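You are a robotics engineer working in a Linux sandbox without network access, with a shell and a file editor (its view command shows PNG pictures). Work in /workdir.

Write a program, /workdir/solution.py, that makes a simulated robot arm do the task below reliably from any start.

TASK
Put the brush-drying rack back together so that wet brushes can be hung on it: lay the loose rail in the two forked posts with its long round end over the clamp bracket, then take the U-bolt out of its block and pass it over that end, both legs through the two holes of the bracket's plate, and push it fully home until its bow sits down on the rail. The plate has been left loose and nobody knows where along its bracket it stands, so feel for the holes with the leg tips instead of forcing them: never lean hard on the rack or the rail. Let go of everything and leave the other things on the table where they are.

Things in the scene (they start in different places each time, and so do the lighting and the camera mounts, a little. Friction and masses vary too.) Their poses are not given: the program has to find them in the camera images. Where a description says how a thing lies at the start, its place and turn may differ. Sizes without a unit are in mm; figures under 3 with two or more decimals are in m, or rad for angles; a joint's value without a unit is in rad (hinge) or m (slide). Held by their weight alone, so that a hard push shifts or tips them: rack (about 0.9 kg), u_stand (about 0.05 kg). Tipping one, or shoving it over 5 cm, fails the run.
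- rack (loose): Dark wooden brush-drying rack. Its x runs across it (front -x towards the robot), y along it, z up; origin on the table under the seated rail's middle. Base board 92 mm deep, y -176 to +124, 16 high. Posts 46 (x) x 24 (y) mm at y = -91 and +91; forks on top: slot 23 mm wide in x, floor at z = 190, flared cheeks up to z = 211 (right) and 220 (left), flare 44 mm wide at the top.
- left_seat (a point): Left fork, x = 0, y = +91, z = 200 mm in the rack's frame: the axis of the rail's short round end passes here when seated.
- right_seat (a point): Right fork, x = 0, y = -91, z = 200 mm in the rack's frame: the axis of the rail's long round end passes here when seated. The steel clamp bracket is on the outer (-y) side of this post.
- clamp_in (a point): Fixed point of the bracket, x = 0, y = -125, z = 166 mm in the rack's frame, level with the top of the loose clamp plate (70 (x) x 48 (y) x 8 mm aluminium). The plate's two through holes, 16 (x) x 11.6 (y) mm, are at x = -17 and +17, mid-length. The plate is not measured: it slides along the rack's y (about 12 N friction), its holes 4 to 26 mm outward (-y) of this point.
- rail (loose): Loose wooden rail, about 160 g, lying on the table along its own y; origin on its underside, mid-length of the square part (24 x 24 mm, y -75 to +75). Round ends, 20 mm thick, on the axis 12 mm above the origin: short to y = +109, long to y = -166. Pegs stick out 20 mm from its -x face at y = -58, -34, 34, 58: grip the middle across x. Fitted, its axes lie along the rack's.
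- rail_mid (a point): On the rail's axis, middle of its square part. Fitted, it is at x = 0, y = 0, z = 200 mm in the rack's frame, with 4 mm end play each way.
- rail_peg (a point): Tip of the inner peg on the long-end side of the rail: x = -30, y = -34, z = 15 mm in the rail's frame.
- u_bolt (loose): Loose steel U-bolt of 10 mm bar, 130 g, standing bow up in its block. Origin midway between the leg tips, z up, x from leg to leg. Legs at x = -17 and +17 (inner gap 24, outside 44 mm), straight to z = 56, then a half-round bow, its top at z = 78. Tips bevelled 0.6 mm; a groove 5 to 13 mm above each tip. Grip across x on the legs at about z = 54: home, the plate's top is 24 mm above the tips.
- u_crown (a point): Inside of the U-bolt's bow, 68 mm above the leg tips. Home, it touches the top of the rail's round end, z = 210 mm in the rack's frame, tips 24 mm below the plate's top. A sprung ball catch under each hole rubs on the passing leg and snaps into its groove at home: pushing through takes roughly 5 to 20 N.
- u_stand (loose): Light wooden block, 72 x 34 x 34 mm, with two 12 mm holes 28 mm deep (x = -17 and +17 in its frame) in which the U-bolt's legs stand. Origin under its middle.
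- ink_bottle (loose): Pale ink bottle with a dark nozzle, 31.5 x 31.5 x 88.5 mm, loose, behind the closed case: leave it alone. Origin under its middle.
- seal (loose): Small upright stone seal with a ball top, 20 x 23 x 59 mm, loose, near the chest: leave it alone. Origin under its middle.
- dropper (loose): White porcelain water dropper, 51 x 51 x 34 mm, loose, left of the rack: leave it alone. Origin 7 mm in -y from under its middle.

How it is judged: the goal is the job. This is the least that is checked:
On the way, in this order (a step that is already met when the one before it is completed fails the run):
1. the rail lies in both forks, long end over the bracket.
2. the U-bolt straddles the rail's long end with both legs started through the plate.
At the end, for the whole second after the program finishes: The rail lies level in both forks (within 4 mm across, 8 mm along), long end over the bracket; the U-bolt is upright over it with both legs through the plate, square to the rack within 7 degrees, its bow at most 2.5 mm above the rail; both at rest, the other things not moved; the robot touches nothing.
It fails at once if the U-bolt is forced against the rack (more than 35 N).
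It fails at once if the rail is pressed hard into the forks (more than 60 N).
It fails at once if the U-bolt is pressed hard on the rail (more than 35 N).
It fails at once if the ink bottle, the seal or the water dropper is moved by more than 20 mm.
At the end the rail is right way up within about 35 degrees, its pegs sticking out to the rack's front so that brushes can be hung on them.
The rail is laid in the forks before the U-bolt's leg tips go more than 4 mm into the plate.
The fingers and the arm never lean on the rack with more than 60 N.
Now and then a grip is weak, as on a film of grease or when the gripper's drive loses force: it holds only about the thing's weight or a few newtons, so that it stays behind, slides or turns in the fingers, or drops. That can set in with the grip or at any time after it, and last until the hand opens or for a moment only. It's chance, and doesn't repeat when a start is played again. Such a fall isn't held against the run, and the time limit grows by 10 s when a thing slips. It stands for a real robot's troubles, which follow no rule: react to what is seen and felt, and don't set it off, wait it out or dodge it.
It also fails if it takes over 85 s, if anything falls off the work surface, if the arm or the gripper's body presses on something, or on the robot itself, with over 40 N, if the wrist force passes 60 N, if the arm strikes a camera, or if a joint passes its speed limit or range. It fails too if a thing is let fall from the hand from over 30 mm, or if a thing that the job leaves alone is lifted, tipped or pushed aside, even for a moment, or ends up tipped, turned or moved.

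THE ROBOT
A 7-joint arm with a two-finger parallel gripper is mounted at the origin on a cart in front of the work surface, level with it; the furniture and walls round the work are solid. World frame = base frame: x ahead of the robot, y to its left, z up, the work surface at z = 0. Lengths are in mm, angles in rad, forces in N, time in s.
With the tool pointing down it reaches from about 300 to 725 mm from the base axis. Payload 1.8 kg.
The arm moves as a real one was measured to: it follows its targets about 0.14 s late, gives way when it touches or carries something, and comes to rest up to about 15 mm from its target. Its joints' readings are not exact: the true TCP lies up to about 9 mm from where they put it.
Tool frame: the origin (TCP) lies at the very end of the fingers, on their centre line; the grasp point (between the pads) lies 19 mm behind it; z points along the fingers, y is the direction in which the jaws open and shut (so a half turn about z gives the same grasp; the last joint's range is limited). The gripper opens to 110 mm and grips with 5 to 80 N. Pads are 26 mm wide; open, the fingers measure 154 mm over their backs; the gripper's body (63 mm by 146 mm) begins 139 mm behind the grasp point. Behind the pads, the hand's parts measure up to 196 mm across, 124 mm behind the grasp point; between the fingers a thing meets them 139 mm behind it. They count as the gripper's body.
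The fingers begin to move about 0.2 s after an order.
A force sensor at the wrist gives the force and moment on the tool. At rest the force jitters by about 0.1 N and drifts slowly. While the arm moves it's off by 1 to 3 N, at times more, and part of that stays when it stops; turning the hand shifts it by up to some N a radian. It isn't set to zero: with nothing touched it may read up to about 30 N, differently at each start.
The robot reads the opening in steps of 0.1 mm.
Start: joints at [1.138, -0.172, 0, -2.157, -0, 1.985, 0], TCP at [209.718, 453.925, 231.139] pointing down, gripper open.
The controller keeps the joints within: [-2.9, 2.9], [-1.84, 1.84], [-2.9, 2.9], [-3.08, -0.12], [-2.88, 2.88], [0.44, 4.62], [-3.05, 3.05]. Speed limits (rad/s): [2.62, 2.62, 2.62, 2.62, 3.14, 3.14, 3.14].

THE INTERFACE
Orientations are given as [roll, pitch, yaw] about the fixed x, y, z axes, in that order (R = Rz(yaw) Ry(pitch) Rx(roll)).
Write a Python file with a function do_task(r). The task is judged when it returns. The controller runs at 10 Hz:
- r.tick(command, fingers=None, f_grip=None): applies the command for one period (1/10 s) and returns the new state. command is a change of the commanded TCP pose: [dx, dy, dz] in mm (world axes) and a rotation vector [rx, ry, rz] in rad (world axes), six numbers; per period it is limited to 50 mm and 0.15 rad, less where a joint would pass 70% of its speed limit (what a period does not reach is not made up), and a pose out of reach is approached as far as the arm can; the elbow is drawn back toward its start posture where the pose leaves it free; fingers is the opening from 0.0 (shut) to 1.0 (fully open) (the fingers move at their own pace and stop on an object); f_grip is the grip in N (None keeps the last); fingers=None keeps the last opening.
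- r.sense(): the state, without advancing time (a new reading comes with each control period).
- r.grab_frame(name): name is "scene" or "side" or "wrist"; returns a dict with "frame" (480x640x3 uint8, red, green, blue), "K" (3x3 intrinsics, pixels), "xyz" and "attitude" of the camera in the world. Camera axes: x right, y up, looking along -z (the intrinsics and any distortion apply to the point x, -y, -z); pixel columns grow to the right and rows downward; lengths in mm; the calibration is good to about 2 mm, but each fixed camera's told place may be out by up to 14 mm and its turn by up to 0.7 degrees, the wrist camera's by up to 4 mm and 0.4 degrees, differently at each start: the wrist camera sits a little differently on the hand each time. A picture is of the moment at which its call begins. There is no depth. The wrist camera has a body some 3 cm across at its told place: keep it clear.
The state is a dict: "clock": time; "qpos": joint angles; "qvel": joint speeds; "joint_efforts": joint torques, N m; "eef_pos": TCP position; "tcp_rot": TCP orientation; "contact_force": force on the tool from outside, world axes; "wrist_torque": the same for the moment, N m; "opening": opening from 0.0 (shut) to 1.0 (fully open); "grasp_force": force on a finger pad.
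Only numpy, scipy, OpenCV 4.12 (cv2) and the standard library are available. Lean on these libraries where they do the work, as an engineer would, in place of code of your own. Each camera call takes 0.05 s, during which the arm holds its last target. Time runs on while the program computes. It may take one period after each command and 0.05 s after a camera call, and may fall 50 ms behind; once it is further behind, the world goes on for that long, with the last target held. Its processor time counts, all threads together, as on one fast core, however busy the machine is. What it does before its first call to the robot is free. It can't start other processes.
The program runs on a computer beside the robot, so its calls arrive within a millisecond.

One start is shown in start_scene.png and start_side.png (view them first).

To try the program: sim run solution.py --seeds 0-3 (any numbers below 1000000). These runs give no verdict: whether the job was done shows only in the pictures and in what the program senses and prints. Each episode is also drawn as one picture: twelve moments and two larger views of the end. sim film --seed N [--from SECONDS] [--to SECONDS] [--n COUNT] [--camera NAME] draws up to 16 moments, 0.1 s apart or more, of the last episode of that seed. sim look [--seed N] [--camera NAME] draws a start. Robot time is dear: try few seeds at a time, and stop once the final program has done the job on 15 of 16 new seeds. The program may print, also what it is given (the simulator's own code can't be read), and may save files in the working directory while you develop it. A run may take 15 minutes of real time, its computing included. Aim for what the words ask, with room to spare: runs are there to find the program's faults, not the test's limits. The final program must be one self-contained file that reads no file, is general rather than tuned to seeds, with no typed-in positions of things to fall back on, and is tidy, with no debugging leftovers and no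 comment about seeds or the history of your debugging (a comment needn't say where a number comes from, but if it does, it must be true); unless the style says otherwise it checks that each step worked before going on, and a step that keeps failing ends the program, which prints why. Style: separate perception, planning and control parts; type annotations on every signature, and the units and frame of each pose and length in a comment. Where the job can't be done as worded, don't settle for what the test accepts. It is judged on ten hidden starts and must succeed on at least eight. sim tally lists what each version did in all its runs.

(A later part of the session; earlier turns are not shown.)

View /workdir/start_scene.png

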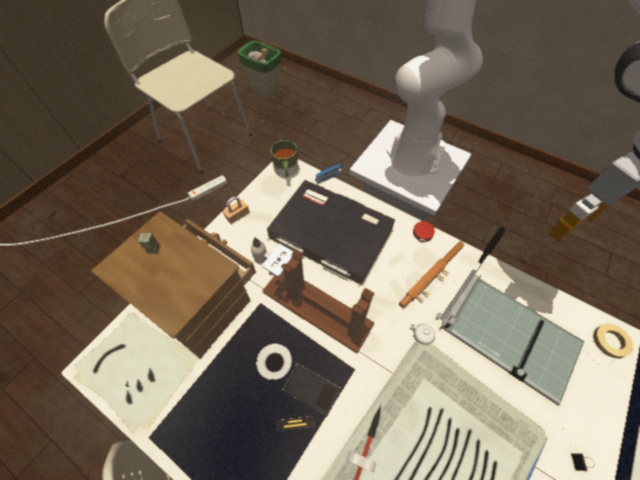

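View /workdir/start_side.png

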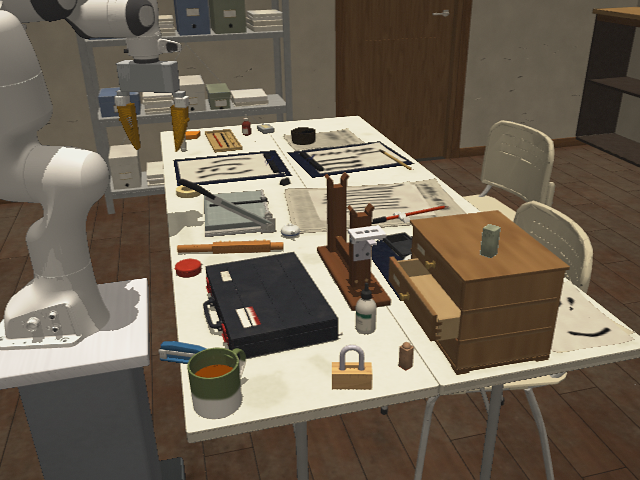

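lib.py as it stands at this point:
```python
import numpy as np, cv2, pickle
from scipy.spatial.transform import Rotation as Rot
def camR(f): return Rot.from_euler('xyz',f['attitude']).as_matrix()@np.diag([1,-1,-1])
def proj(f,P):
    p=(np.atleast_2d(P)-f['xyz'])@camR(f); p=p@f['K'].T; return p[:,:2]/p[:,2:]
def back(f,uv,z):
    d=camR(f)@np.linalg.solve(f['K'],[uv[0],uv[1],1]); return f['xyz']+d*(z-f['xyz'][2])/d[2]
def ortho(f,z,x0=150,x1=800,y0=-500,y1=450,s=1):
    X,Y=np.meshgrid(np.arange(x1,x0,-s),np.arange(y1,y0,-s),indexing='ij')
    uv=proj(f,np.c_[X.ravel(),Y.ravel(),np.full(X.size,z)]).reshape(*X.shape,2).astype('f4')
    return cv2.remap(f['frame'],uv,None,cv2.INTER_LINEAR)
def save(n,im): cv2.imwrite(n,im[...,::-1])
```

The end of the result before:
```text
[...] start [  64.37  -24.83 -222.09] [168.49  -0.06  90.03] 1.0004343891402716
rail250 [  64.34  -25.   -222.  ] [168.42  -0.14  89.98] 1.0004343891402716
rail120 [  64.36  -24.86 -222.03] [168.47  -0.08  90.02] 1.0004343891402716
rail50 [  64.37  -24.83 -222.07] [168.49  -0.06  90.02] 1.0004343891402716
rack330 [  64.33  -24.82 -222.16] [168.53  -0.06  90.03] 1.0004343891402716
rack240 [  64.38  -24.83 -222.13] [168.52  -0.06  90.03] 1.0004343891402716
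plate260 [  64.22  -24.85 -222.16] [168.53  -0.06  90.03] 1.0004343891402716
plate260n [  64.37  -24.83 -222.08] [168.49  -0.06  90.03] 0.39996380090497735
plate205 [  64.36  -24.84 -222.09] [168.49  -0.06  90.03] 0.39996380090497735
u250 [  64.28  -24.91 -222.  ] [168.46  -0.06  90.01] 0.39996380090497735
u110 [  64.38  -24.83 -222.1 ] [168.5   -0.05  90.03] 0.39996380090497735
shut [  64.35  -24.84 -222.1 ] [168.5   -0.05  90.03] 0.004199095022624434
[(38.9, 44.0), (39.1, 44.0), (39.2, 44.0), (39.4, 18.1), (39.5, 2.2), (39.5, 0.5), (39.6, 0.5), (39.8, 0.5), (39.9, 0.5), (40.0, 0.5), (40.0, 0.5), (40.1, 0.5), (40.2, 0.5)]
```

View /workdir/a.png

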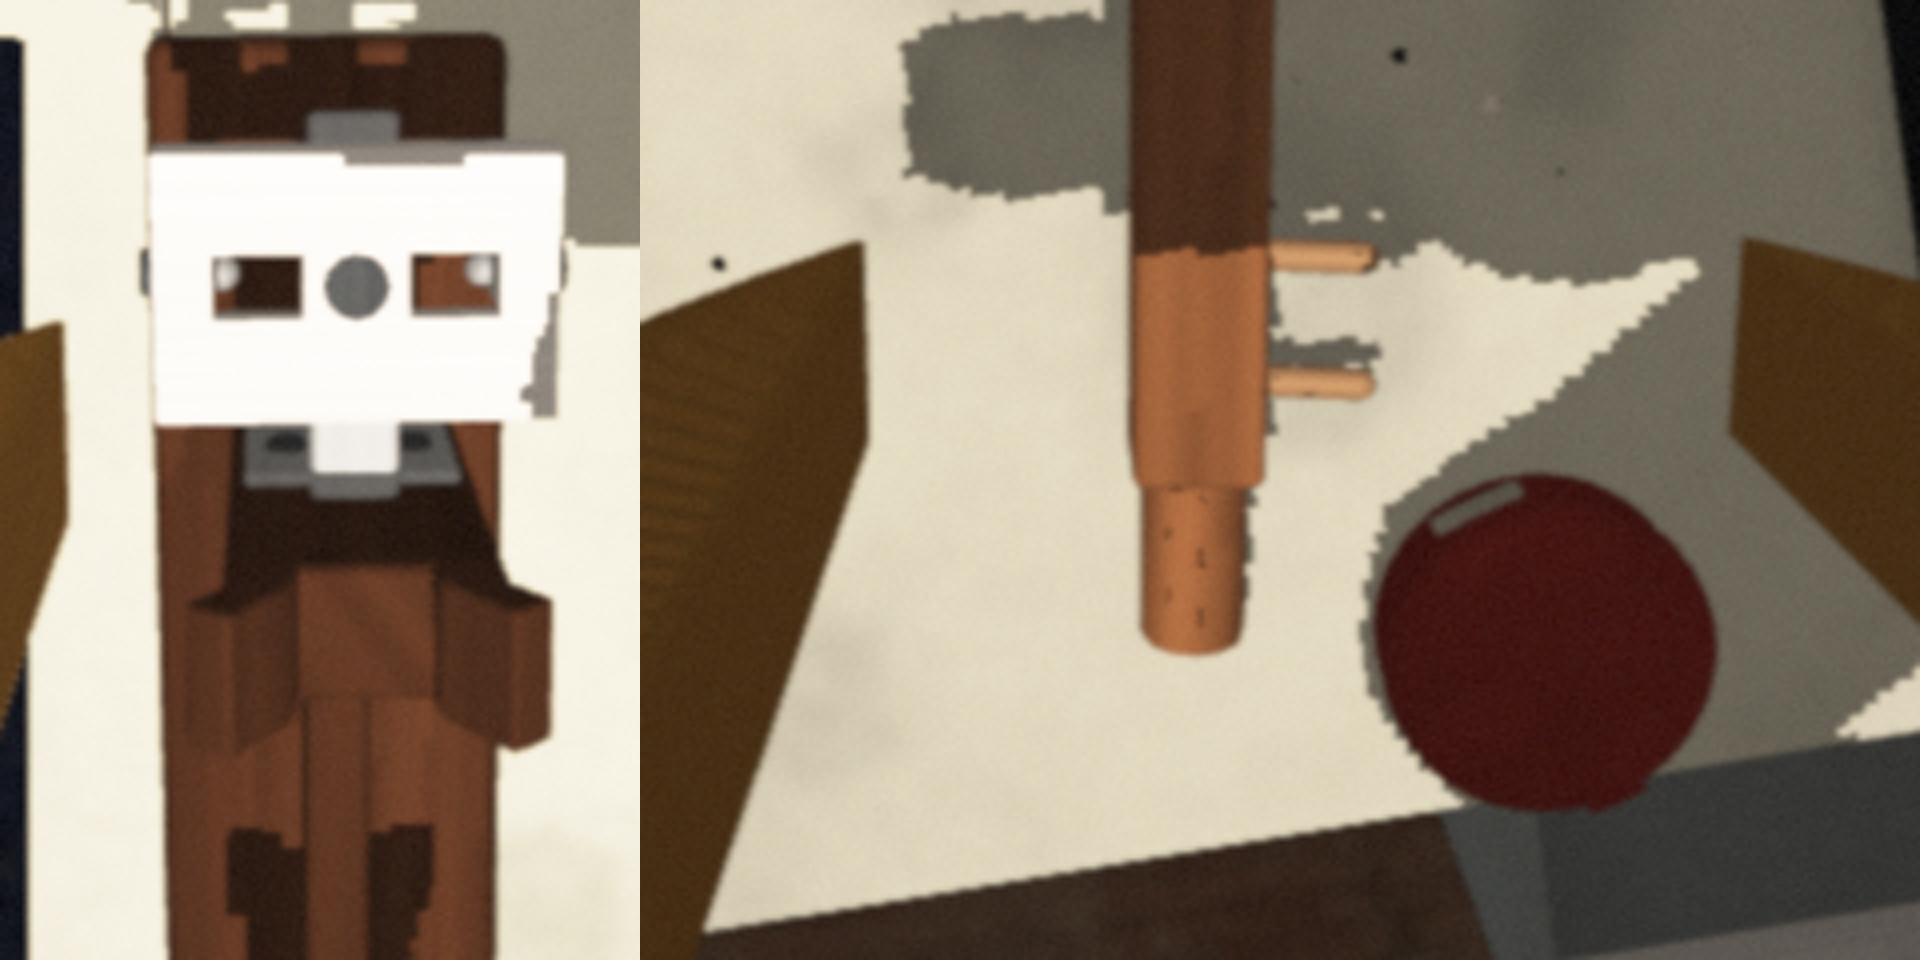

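```bash
cd /workdir; cat >> lib.py <<'E'
np.set_printoptions(suppress=True,linewidth=220,precision=2)
DH=[(0,333,0),(0,0,-1),(0,316,1),(82.5,0,1),(-82.5,384,-1),(0,0,1),(88,0,1)]
def fk(q):
    T=np.eye(4);O=[];Z=[]
    for (a,d,al),t in zip(DH,q):
        al*=np.pi/2;c,s,ca,sa=np.cos(t),np.sin(t),np.cos(al),np.sin(al)
        T=T@np.array([[c,-s,0,a],[s*ca,c*ca,-sa,-d*sa],[s*sa,c*sa,ca,d*ca],[0,0,0,1]]);O.append(T[:3,3]);Z.append(T[:3,2])
    return T,np.array(O),np.array(Z)
def jac(q,p):
    T,O,Z=fk(q); return np.vstack([np.cross(Z,p-O).T,Z.T])
E
python3 -c "
from lib import *
log,fr=pickle.load(open('d/p1.pkl','rb'))
for s in log[::80]:
  T,_,_=fk(s['qpos']);print(T[:3,:3].T@(s['eef_pos']-T[:3,3]))
np.set_printoptions(precision=1)
E=[];V=[]
for i,s in enumerate(log):
  J=jac(s['qpos'],s['eef_pos']);e=np.r_[s['cp']-s['eef_pos'],(Rot.from_rotvec(s['cr'])*Rot.from_euler('xyz',s['tcp_rot']).inv()).as_rotvec()]
  eq=np.linalg.pinv(J)@e
  if i%3==0 and np.abs(s['qvel']).max()<.15: print(round(s['clock'],1),eq*1000,(s['qpos']-log[i-1]['qpos'])*1000,s['joint_efforts'])
"
```

```text
[ -0.   -0.  348.3]
[ -0.   -0.  348.3]
[ -0.   -0.  348.3]
[ -0.   -0.  348.3]
[ -0.   -0.  348.3]
0.2 [-2.3 -4.1 -1.3 -4.  -0.3 -0.1  7.4] [ 1689.4  -218.7    83.9    93.1     9.6  -298.4 -1146.7] [ -0.3 -27.3  -0.3  25.    0.7   2.6   0.1]
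2.0 [ -7.8 -34.4  12.2 -22.  -16.7  -5.9  30.9] [-3.5 -0.   0.3 -0.  -0.  -0.   4.9] [ -0.8 -20.7   2.9  24.7   0.3   2.2   0.4]
2.4 [ -7.2 -33.8   8.1 -21.6 -12.7  -5.7  23.5] [-4.4 -0.   5.  -0.2 -0.  -0.   0.1] [ -1.3 -20.8   2.1  24.8   0.6   2.2   0.4]
2.6 [ -5.4 -33.1   6.  -21.2  -7.6  -5.5  19. ] [-4.6 -0.   4.1 -0.1  0.  -0.  -0. ] [ -1.2 -20.7   2.1  24.8   0.9   2.2   0.3]
3.7 [ -1.2 -15.6  -1.2   1.    4.4  -0.8   4.1] [-3.3  1.9  3.1  0.2 -0.   2.6  0. ] [ -1.2 -22.3   1.5  23.9   1.2   2.9   0.1]
4.0 [ -0.1 -15.3  -2.    0.6   7.5  -2.1   1.7] [-2.7 -0.   2.8  0.  -0.   0.   0. ] [ -1.2 -22.3   1.4  24.    1.4   2.9   0. ]
4.5 [ 0.8 -6.6 -3.4 -5.  10.4 11.6 -0.9] [-3.6 -0.   3.7 -0.   0.5  0.5 -0. ] [ -1.2 -21.5   1.4  23.1   1.5   2.9  -0. ]
5.3 [  1.4  -7.4  -4.6  -0.2  15.3   3.3 -13.2] [-2.  -0.   1.9  0.   0.4  0.8  0. ] [ -1.1 -24.1   1.1  20.9   1.3   2.9  -0.2]
5.7 [  1.5  -7.3  -4.8  -0.2  15.5   3.2 -14.1] [-1.6 -0.   1.7  0.   0.4 -0.  -0. ] [ -1.2 -24.1   1.1  20.9   1.3   2.9  -0.2]
6.1 [  1.  -61.2  -3.9  10.7  13.6 -63.  -13.6] [-1.  -0.8  1.1  2.5  0.  -2.  -0. ] [ -1.2 -27.5   1.   22.8   1.3   2.2  -0.2]
7.0 [  2.4   2.2  -4.6  11.8   9.6 -18.8  -7.9] [ -0.6  -4.8   1.3  21.7   0.7 -23.5   0. ] [ -1.1 -16.8   1.2  24.4   1.6   2.1  -0.3]
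7.3 [  2.2   2.2  -5.2   7.3   9.7 -11.9  -8.6] [-0.8 -0.   0.8  0.   0.3 -0.6 -0. ] [ -1.2 -17.4   1.1  25.7   1.6   2.3  -0.3]
7.6 [  2.4   2.3  -5.4   7.3   9.7 -11.7  -9.5] [-0.9 -0.   0.8  0.   0.3 -0.   0. ] [ -1.2 -17.4   1.1  25.7   1.6   2.3  -0.3]
7.9 [ -8.8  15.3  -8.4  22.1   8.5 -13.5  14.5] [-3.6 -0.   0.1 -0.   0.4  0.  -0. ] [ -1.9 -17.    0.3  26.4   1.6   2.4   0.2]
9.7 [ -3.7  15.6  -1.7  37.   20.6 -27.1  17. ] [-1.6  8.2  0.  11.6  0.5 -4.4  6.8] [ -1.2 -39.    0.2  26.7   1.6   2.2   0.4]
10.0 [ -4.2  13.4  -1.8  30.8  19.6 -22.5  11.7] [-3.1  0.   3.6  0.8  0.  -0.7  1. ] [ -1.5 -38.5   0.1  26.6   1.5   2.2   0.4]
10.3 [ -3.8  13.2  -1.7  30.6  17.7 -22.3  11.9] [-3.7  0.   3.8 -0.   0.  -0.   0.2] [ -1.4 -38.6   0.2  26.7   1.4   2.2   0.4]
11.3 [ -2.  -20.9  -1.  -12.4  13.7   5.7  11.8] [-2.4 -0.3  2.5 -0.2 -0.   1.2  0.2] [ -1.5 -42.2   0.2  26.1   1.3   2.8   0.4]
11.7 [ -1.7 -20.9  -1.  -12.4  12.5   4.4  12.2] [-2.3  0.   2.4  0.   0.   0.   0.2] [ -1.4 -42.3   0.3  26.1   1.3   2.8   0.4]
12.1 [-10.2 -24.7  -7.1 -14.2  11.9   2.5  -3.2] [-3.6 -0.1  2.8  0.  -0.   0.   0.2] [ -2.8 -42.6  -0.9  26.2   1.1   2.8   0.2]
13.0 [ -2.2  -8.4   1.7   7.6  17.2 -18.4  -7.5] [-0.   0.   7.8  0.   0.  -0.4 -0. ] [ -1.3 -41.1  -0.8  26.6   1.4   2.2  -0. ]
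13.3 [ -5.   -8.5  -1.    7.6  16.7 -18.2  -7.1] [-0.3 -0.   0.4  0.   0.  -0.   0. ] [ -1.7 -41.1  -0.1  26.6   1.3   2.2  -0. ]
13.8 [ -4.6  -5.4  -0.9  11.9  15.5 -19.3  -6.1] [-2.2 -0.   2.4  0.  -0.  -0.   0. ] [ -1.6 -41.    0.   26.8   1.3   2.2  -0. ]
14.1 [ -4.5  -0.7  -1.1  17.8  14.4 -20.9  -5. ] [-3.1  0.   3.4  0.5  0.  -0.  -0. ] [ -1.6 -40.7   0.1  26.9   1.2   2.2   0. ]
14.3 [ -4.4   4.1  -1.2  22.1  13.3 -21.8  -3.9] [-2.8  0.   3.   0.8 -0.  -0.4  0. ] [ -1.6 -40.3   0.1  26.9   1.2   2.2   0. ]
14.7 [ -4.2   8.8  -1.3  26.4  12.3 -22.3  -2.9] [-2.5  0.   2.7  0.7  0.  -0.4 -0. ] [ -1.6 -39.8   0.2  26.9   1.1   2.2   0.1]
14.9 [ -4.1  10.4  -1.5  26.8  11.1 -21.8  -2. ] [-2.2 -0.   2.4  0.4  0.  -0.2 -0. ] [ -1.6 -39.6   0.2  26.9   1.    2.2   0.1]
15.2 [ -3.8   7.1  -1.6  22.3   9.7 -20.5  -1.2] [-2.  -0.   2.1 -0.   0.  -0.1 -0. ] [ -1.6 -39.8   0.2  26.8   1.    2.2   0.1]
15.6 [ -3.4   2.2  -1.6  15.8   8.3 -18.5  -0.6] [-1.8 -0.   1.8 -0.   0.  -0.1  0. ] [ -1.6 -40.1   0.3  26.5   0.9   2.2   0.1]
15.8 [ -3.1  -2.7  -1.6   9.3   7.1 -16.3  -0.2] [-1.6  0.   1.6  0.  -0.  -0.1  0. ] [ -1.6 -40.3   0.3  26.3   0.9   2.2   0.1]
16.1 [ -2.8  -7.6  -1.6   2.8   6.1 -14.2   0.2] [-1.4 -0.   1.4  0.   0.  -0.1  0. ] [ -1.6 -40.6   0.3  26.1   0.9   2.2   0.1]
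16.4 [ -2.6 -12.5  -1.6  -3.7   5.2 -12.1   0.5] [-1.3  0.   1.2 -0.  -0.  -0.2  0. ] [ -1.6 -40.9   0.4  25.9   0.8   2.2   0.1]
16.8 [ -2.4 -17.4  -1.7 -10.1   4.4 -10.    0.8] [-1.1  0.   1.1  0.  -0.  -0.2  0. ] [ -1.6 -41.1   0.4  25.6   0.8   2.2   0.1]
17.1 [ -2.2 -22.2  -1.7 -16.6   3.7  -7.9   0.9] [-1.  -0.   1.   0.  -0.  -0.2  0. ] [ -1.6 -41.4   0.4  25.4   0.8   2.2   0.1]
17.4 [ -2.  -27.1  -1.6 -23.1   3.   -5.7   1.1] [-0.9  0.   0.9  0.   0.  -0.2  0. ] [ -1.6 -41.7   0.4  25.2   0.7   2.2   0.1]
17.6 [ -1.9 -28.7  -1.6 -25.3   2.6  -4.8   1.2] [-0.8 -0.   0.8  0.   0.  -0.1 -0. ] [ -1.6 -41.8   0.4  25.1   0.7   2.2   0.1]
17.9 [ -1.8 -25.5  -1.6 -21.    2.4  -5.9   1.6] [-0.7  0.   0.8 -0.   0.  -0.   0. ] [ -1.6 -41.6   0.4  25.3   0.7   2.2   0.1]
18.2 [ -1.9 -20.7  -1.7 -14.5   2.3  -7.5   2. ] [-0.5 -0.   0.7 -0.  -0.   0.   0. ] [ -1.6 -41.4   0.5  25.5   0.7   2.2   0.1]
18.6 [ -1.9 -15.9  -1.7  -8.    2.2  -9.2   2.3] [-0.5 -0.   0.6  0.   0.   0.   0. ] [ -1.6 -41.2   0.5  25.7   0.7   2.3   0.1]
18.9 [ -1.9 -11.   -1.8  -1.5   2.1 -10.8   2.7] [-0.4 -0.   0.6 -0.  -0.   0.   0. ] [ -1.6 -40.9   0.5  26.    0.7   2.3   0.1]
19.1 [ -2.   -9.4  -1.9   0.7   1.9 -11.4   2.9] [-0.4  0.   0.5 -0.   0.   0.  -0. ] [ -1.6 -40.8   0.5  26.1   0.7   2.3   0.1]
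19.4 [ -1.2  -9.8  -1.4   0.1   1.6 -11.3   4.8] [-0.2 -0.   0.6 -0.   0.   0.   0. ] [ -1.5 -40.8   0.6  26.1   0.7   2.3   0.2]
19.8 [ -0.8 -10.4  -1.5  -0.7   1.2 -11.1   7.5] [-0.   0.   0.8  0.  -0.  -0.   0. ] [ -1.6 -40.9   0.5  26.    0.7   2.3   0.2]
20.1 [ -0.4 -11.   -1.5  -1.4   0.8 -10.9  10.2] [-0.  -0.   0.7 -0.  -0.   0.  -0. ] [ -1.5 -40.9   0.5  26.    0.7   2.3   0.3]
20.4 [ -0.  -11.6  -1.4  -2.2   0.5 -10.7  12.9] [0.  0.  0.7 0.  0.  0.  0. ] [ -1.4 -40.9   0.5  26.    0.7   2.3   0.3]
20.6 [ -0.4 -11.8  -1.9  -2.4   0.3 -10.6  13.8] [-0.   0.   0.4 -0.   0.  -0.  -0. ] [ -1.5 -40.9   0.5  26.    0.7   2.3   0.4]
20.9 [ -1.4 -11.4  -2.6  -2.    0.4 -10.7  12.1] [-0. -0.  0. -0.  0. -0. -0.] [ -1.7 -40.9   0.3  26.    0.6   2.3   0.3]
21.2 [ -1.9 -10.8  -2.8  -1.2   0.4 -10.9   9.6] [-0.8  0.  -0.  -0.   0.   0.   0. ] [ -1.6 -40.9   0.3  26.    0.6   2.3   0.3]
21.6 [ -2.1 -10.3  -2.7  -0.4   0.4 -11.1   7.2] [-0.7  0.   0.  -0.   0.  -0.  -0. ] [ -1.6 -40.9   0.3  26.    0.6   2.3   0.2]
21.9 [ -2.4  -9.7  -2.7   0.4   0.5 -11.3   4.7] [-0.7  0.   0.  -0.   0.  -0.  -0. ] [ -1.6 -40.8   0.2  26.1   0.6   2.3   0.2]
22.1 [ -2.7  -9.1  -2.7   1.2   0.5 -11.5   2.3] [-0.7 -0.  -0.   0.  -0.  -0.  -0. ] [ -1.6 -40.8   0.2  26.1   0.6   2.3   0.1]
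22.4 [ -3.   -8.5  -2.7   2.    0.5 -11.7  -0.1] [-0.7 -0.  -0.  -0.  -0.  -0.  -0. ] [ -1.6 -40.8   0.2  26.1   0.6   2.3   0. ]
22.8 [ -3.3  -7.8  -2.7   2.8   0.5 -11.9  -2.6] [-0.7  0.  -0.   0.  -0.   0.  -0. ] [ -1.6 -40.7   0.2  26.2   0.6   2.3  -0. ]
23.1 [ -3.6  -7.2  -2.7   3.7   0.5 -12.1  -5. ] [-0.7  0.  -0.  -0.   0.  -0.   0. ] [ -1.6 -40.7   0.1  26.2   0.6   2.3  -0.1]
23.4 [ -3.1  -7.   -2.1   4.    0.4 -12.2  -5.8] [-0.4 -0.   0.  -0.   0.   0.  -0. ] [ -1.5 -40.7   0.2  26.2   0.6   2.3  -0.1]
23.6 [ -2.1  -7.4  -1.4   3.4   0.3 -12.1  -4.1] [ 0. -0.  0. -0. -0. -0. -0.] [ -1.4 -40.7   0.5  26.2   0.6   2.3  -0.1]
23.9 [ -1.   -8.   -0.8   2.6   0.  -11.9  -1.5] [ 0.   0.   0.6  0.   0.   0.  -0. ] [ -1.2 -40.8   0.6  26.2   0.6   2.3  -0. ]
24.2 [ -0.7  -8.7  -0.8   1.7  -0.4 -11.7   1.2] [ 0.  -0.   0.7  0.  -0.   0.  -0. ] [ -1.2 -40.8   0.5  26.1   0.6   2.3   0. ]
24.6 [ -0.2  -9.3  -0.8   0.9  -0.7 -11.4   3.9] [-0.   0.   0.7  0.   0.  -0.   0. ] [ -1.  -40.8   0.6  26.1   0.6   2.3   0.1]
24.9 [ -0.5  -9.5  -1.2   0.6  -0.9 -11.4   4.9] [-0.  -0.   0.3 -0.   0.  -0.  -0. ] [ -1.1 -40.8   0.5  26.1   0.6   2.3   0.1]
25.1 [ -0.5  -9.7  -1.2   2.9  -0.9 -13.9   4.8] [-0.  0. -0.  0.  0.  0.  0.] [ -1.  -41.    0.6  26.3   0.6   2.3   0.1]
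25.4 [ -0.5 -10.1  -1.2   6.3  -0.9 -17.5   4.9] [-0. -0. -0. -0. -0. -0. -0.] [ -1.  -41.4   0.6  26.7   0.6   2.2   0.1]
25.8 [ -0.5 -10.4  -1.2   9.3  -1.  -21.    4.9] [-0.   0.   0.   0.3  0.  -0.3  0. ] [ -1.  -41.7   0.6  27.    0.6   2.2   0.1]
26.1 [ -0.5 -10.7  -1.2   9.3  -1.  -21.3   4.9] [-0.  -0.  -0.   1.4 -0.  -1.3  0. ] [ -1.  -41.7   0.6  26.9   0.6   2.2   0.1]
26.4 [ -0.5 -10.7  -1.2   7.4  -1.  -19.6   4.9] [-0.  -0.  -0.   0.7  0.  -0.5 -0. ] [ -1.  -41.6   0.6  26.8   0.6   2.2   0.1]
26.6 [ -0.5 -10.5  -1.2   4.9  -1.  -16.9   4.9] [-0.  0.  0. -0.  0.  0. -0.] [ -1.  -41.4   0.5  26.6   0.6   2.2   0.1]
26.9 [ -0.5 -10.2  -1.2   1.5  -0.9 -13.2   4.9] [-0. -0.  0.  0. -0.  0. -0.] [ -1.  -41.1   0.5  26.3   0.6   2.3   0.1]
27.2 [-0.5 -9.9 -1.2 -1.9 -0.9 -9.5  4.9] [-0.  0.  0. -0.  0.  0.  0.] [ -1.  -40.7   0.6  25.9   0.6   2.3   0.1]
27.6 [-0.5 -9.5 -1.2 -5.3 -0.9 -5.8  4.8] [ 0.  0. -0.  0.  0.  0.  0.] [ -1.  -40.3   0.5  25.5   0.6   2.3   0.1]
27.9 [-0.5 -9.2 -1.2 -8.7 -0.9 -2.1  4.8] [ 0.  0. -0. -0. -0.  0.  0.] [ -1.  -39.9   0.6  25.1   0.6   2.4   0.1]
28.1 [ -0.5  -8.9  -1.2 -11.5  -0.9   1.7   4.8] [ 0.  -0.   0.  -0.5  0.   0.  -0. ] [ -1.1 -39.7   0.6  24.9   0.6   2.5   0.1]
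28.4 [ -0.5  -8.6  -1.2 -12.2  -0.9   5.4   4.8] [-0. -0.  0. -1.  0. -0.  0.] [ -1.  -39.7   0.6  25.    0.6   2.6   0.1]
28.8 [ -0.5  -8.2  -1.2 -12.8  -0.9   9.1   4.8] [ 0.   0.   0.  -0.9  0.   0.  -0. ] [ -1.  -39.6   0.6  25.    0.6   2.7   0.1]
29.1 [ -0.5  -8.1  -1.2 -11.8  -0.9  10.3   4.8] [ 0.   0.   0.  -0.5  0.  -0.   0. ] [ -1.  -39.6   0.6  25.    0.6   2.8   0.1]
29.4 [-0.5 -8.3 -1.2 -9.4 -0.9  7.8  4.8] [ 0. -0. -0. -0. -0.  0.  0.] [ -1.  -39.8   0.6  25.2   0.6   2.8   0.1]
29.6 [-0.5 -8.7 -1.2 -6.1 -0.9  4.1  4.8] [-0. -0. -0.  0. -0. -0. -0.] [ -1.  -40.2   0.6  25.6   0.6   2.7   0.1]
29.9 [-0.5 -9.  -1.2 -2.7 -0.9  0.4  4.8] [-0.  0.  0.  0.  0. -0.  0.] [ -1.  -40.6   0.5  25.9   0.6   2.7   0.1]
30.2 [-0.5 -9.4 -1.2  0.6 -0.9 -3.3  4.8] [ 0.  0. -0.  0.  0. -0.  0.] [ -1.  -41.    0.6  26.3   0.6   2.7   0.1]
30.6 [-0.5 -9.5 -1.2  1.8 -0.9 -4.5  4.8] [-0. -0.  0.  0. -0.  0. -0.] [ -1.  -41.1   0.6  26.5   0.6   2.6   0.1]
30.9 [-0.5 -9.5 -1.2  1.8 -0.9 -4.5  4.8] [ 0.  0. -0.  0. -0.  0. -0.] [ -1.  -41.1   0.6  26.5   0.6   2.6   0.1]
31.1 [-0.5 -9.5 -1.2  1.8 -0.9 -4.5  4.8] [-0.  0.  0.  0.  0.  0.  0.] [ -1.  -41.1   0.6  26.5   0.6   2.6   0.1]
31.4 [-0.5 -9.5 -1.2  1.8 -0.9 -4.5  4.8] [ 0. -0.  0. -0. -0.  0. -0.] [ -1.  -41.1   0.6  26.5   0.6   2.7   0.1]
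31.8 [-0.5 -9.5 -1.2  1.8 -0.9 -4.5  4.8] [-0. -0.  0. -0.  0. -0. -0.] [ -1.  -41.1   0.6  26.5   0.6   2.6   0.1]
32.0 [-0.5 -9.5 -1.2  1.8 -0.9 -4.5  4.8] [ 0.  0.  0. -0.  0. -0.  0.] [ -1.  -41.1   0.6  26.5   0.6   2.6   0.1]
32.5 [ -0.5  -6.3  -1.2 -28.4  -0.8  28.8   4.7] [-0.   0.   0.  -0.6 -0.   0.6 -0. ] [ -1.  -38.5   0.6  24.    0.6   2.9   0.1]
33.1 [ -0.5 -12.   -1.2  -8.5  -0.3   8.5   4.4] [-0.   2.9  0.  -4.5 -0.   5.3 -0. ] [ -1.  -41.5   0.6  25.8   0.6   3.    0.1]
33.4 [ -0.5 -12.   -1.2  -8.3  -0.3   6.7   4.4] [-0.   0.  -0.   0.  -0.   0.2  0. ] [ -1.  -41.2   0.6  25.5   0.6   2.9   0.1]
33.7 [ -0.5 -12.   -1.2  -8.3  -0.3   6.6   4.4] [-0.  0.  0.  0. -0.  0.  0.] [ -1.  -41.2   0.6  25.5   0.6   2.9   0.1]
34.8 [ -0.6  -0.1  -1.2   6.7  -1.  -13.3   4.9] [ 0.   0.  -0.   0.2  0.  -1.3  0. ] [ -1.1 -39.3   0.5  25.8   0.6   2.2   0.1]
35.0 [ -0.6  -0.1  -1.2   6.7  -1.  -12.3   4.9] [ 0.   0.  -0.   0.  -0.  -0.1 -0. ] [ -1.1 -39.3   0.5  25.7   0.6   2.2   0.1]
35.4 [-4.1 -7.6 -4.1 -4.3 -0.7 -8.7  1.4] [-0. -0. -0. -0. -0. -0. -0.] [ -1.9 -39.5  -0.2  25.4   0.5   2.2   0.1]
36.9 [ -0.6 -30.9   0.9 -27.9 -15.6  14.4  -5.3] [-1.6  0.   4.7 -0.2 -0.   0.3  0. ] [ -1.8 -32.4   0.8  24.9   0.1   2.9  -0.2]
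37.1 [ -2.8 -30.5  -1.8 -28.  -13.4  14.4  -6.9] [-6.8  0.   6.5  0.  -0.  -0.  -0. ] [ -1.8 -32.5   0.7  24.9   0.2   2.9  -0.3]
37.6 [ -2.5 -25.6  -2.  -45.6 -10.2  35.4  -9.5] [-9.4  0.   9.2 -1.6  0.   2.5  0. ] [ -1.8 -31.3   0.7  23.8   0.3   2.9  -0.3]
38.5 [ -4.8 -18.4  -2.8  -1.8  15.1  -1.8 -24.5] [-4.6 -1.2  4.2  0.8 -0.   0.3 -0.2] [ -1.7 -34.8   0.2  24.1   1.1   2.9  -0.4]
38.8 [ -4.6 -17.2  -2.6  -2.   14.7  -1.8 -24. ] [-4. -0.  4.  0. -0. -0. -0.] [ -1.8 -34.9   0.2  24.2   1.1   2.9  -0.4]
39.2 [ -4.6 -17.2  -2.7  -2.   14.2  -1.8 -23.6] [-2.2 -0.   2.3 -0.  -0.   0.  -0. ] [ -1.8 -34.9   0.2  24.2   1.1   2.9  -0.4]
39.5 [ -4.6 -17.3  -2.7  -2.   13.8  -1.8 -23.3] [-3.2 -0.   3.2 -0.   0.  -0.  -0. ] [ -1.8 -34.9   0.2  24.2   1.    2.9  -0.4]
39.9 [ -4.6 -17.3  -2.7  -2.   13.4  -1.8 -23.1] [-2.9  0.   2.9  0.  -0.   0.   0. ] [ -1.8 -35.    0.2  24.2   1.    2.9  -0.4]
40.1 [ -4.5 -17.3  -2.7  -2.   13.1  -1.8 -22.8] [-2.6  0.   2.6 -0.  -0.   0.   0. ] [ -1.8 -35.    0.2  24.2   1.    2.9  -0.4]
```

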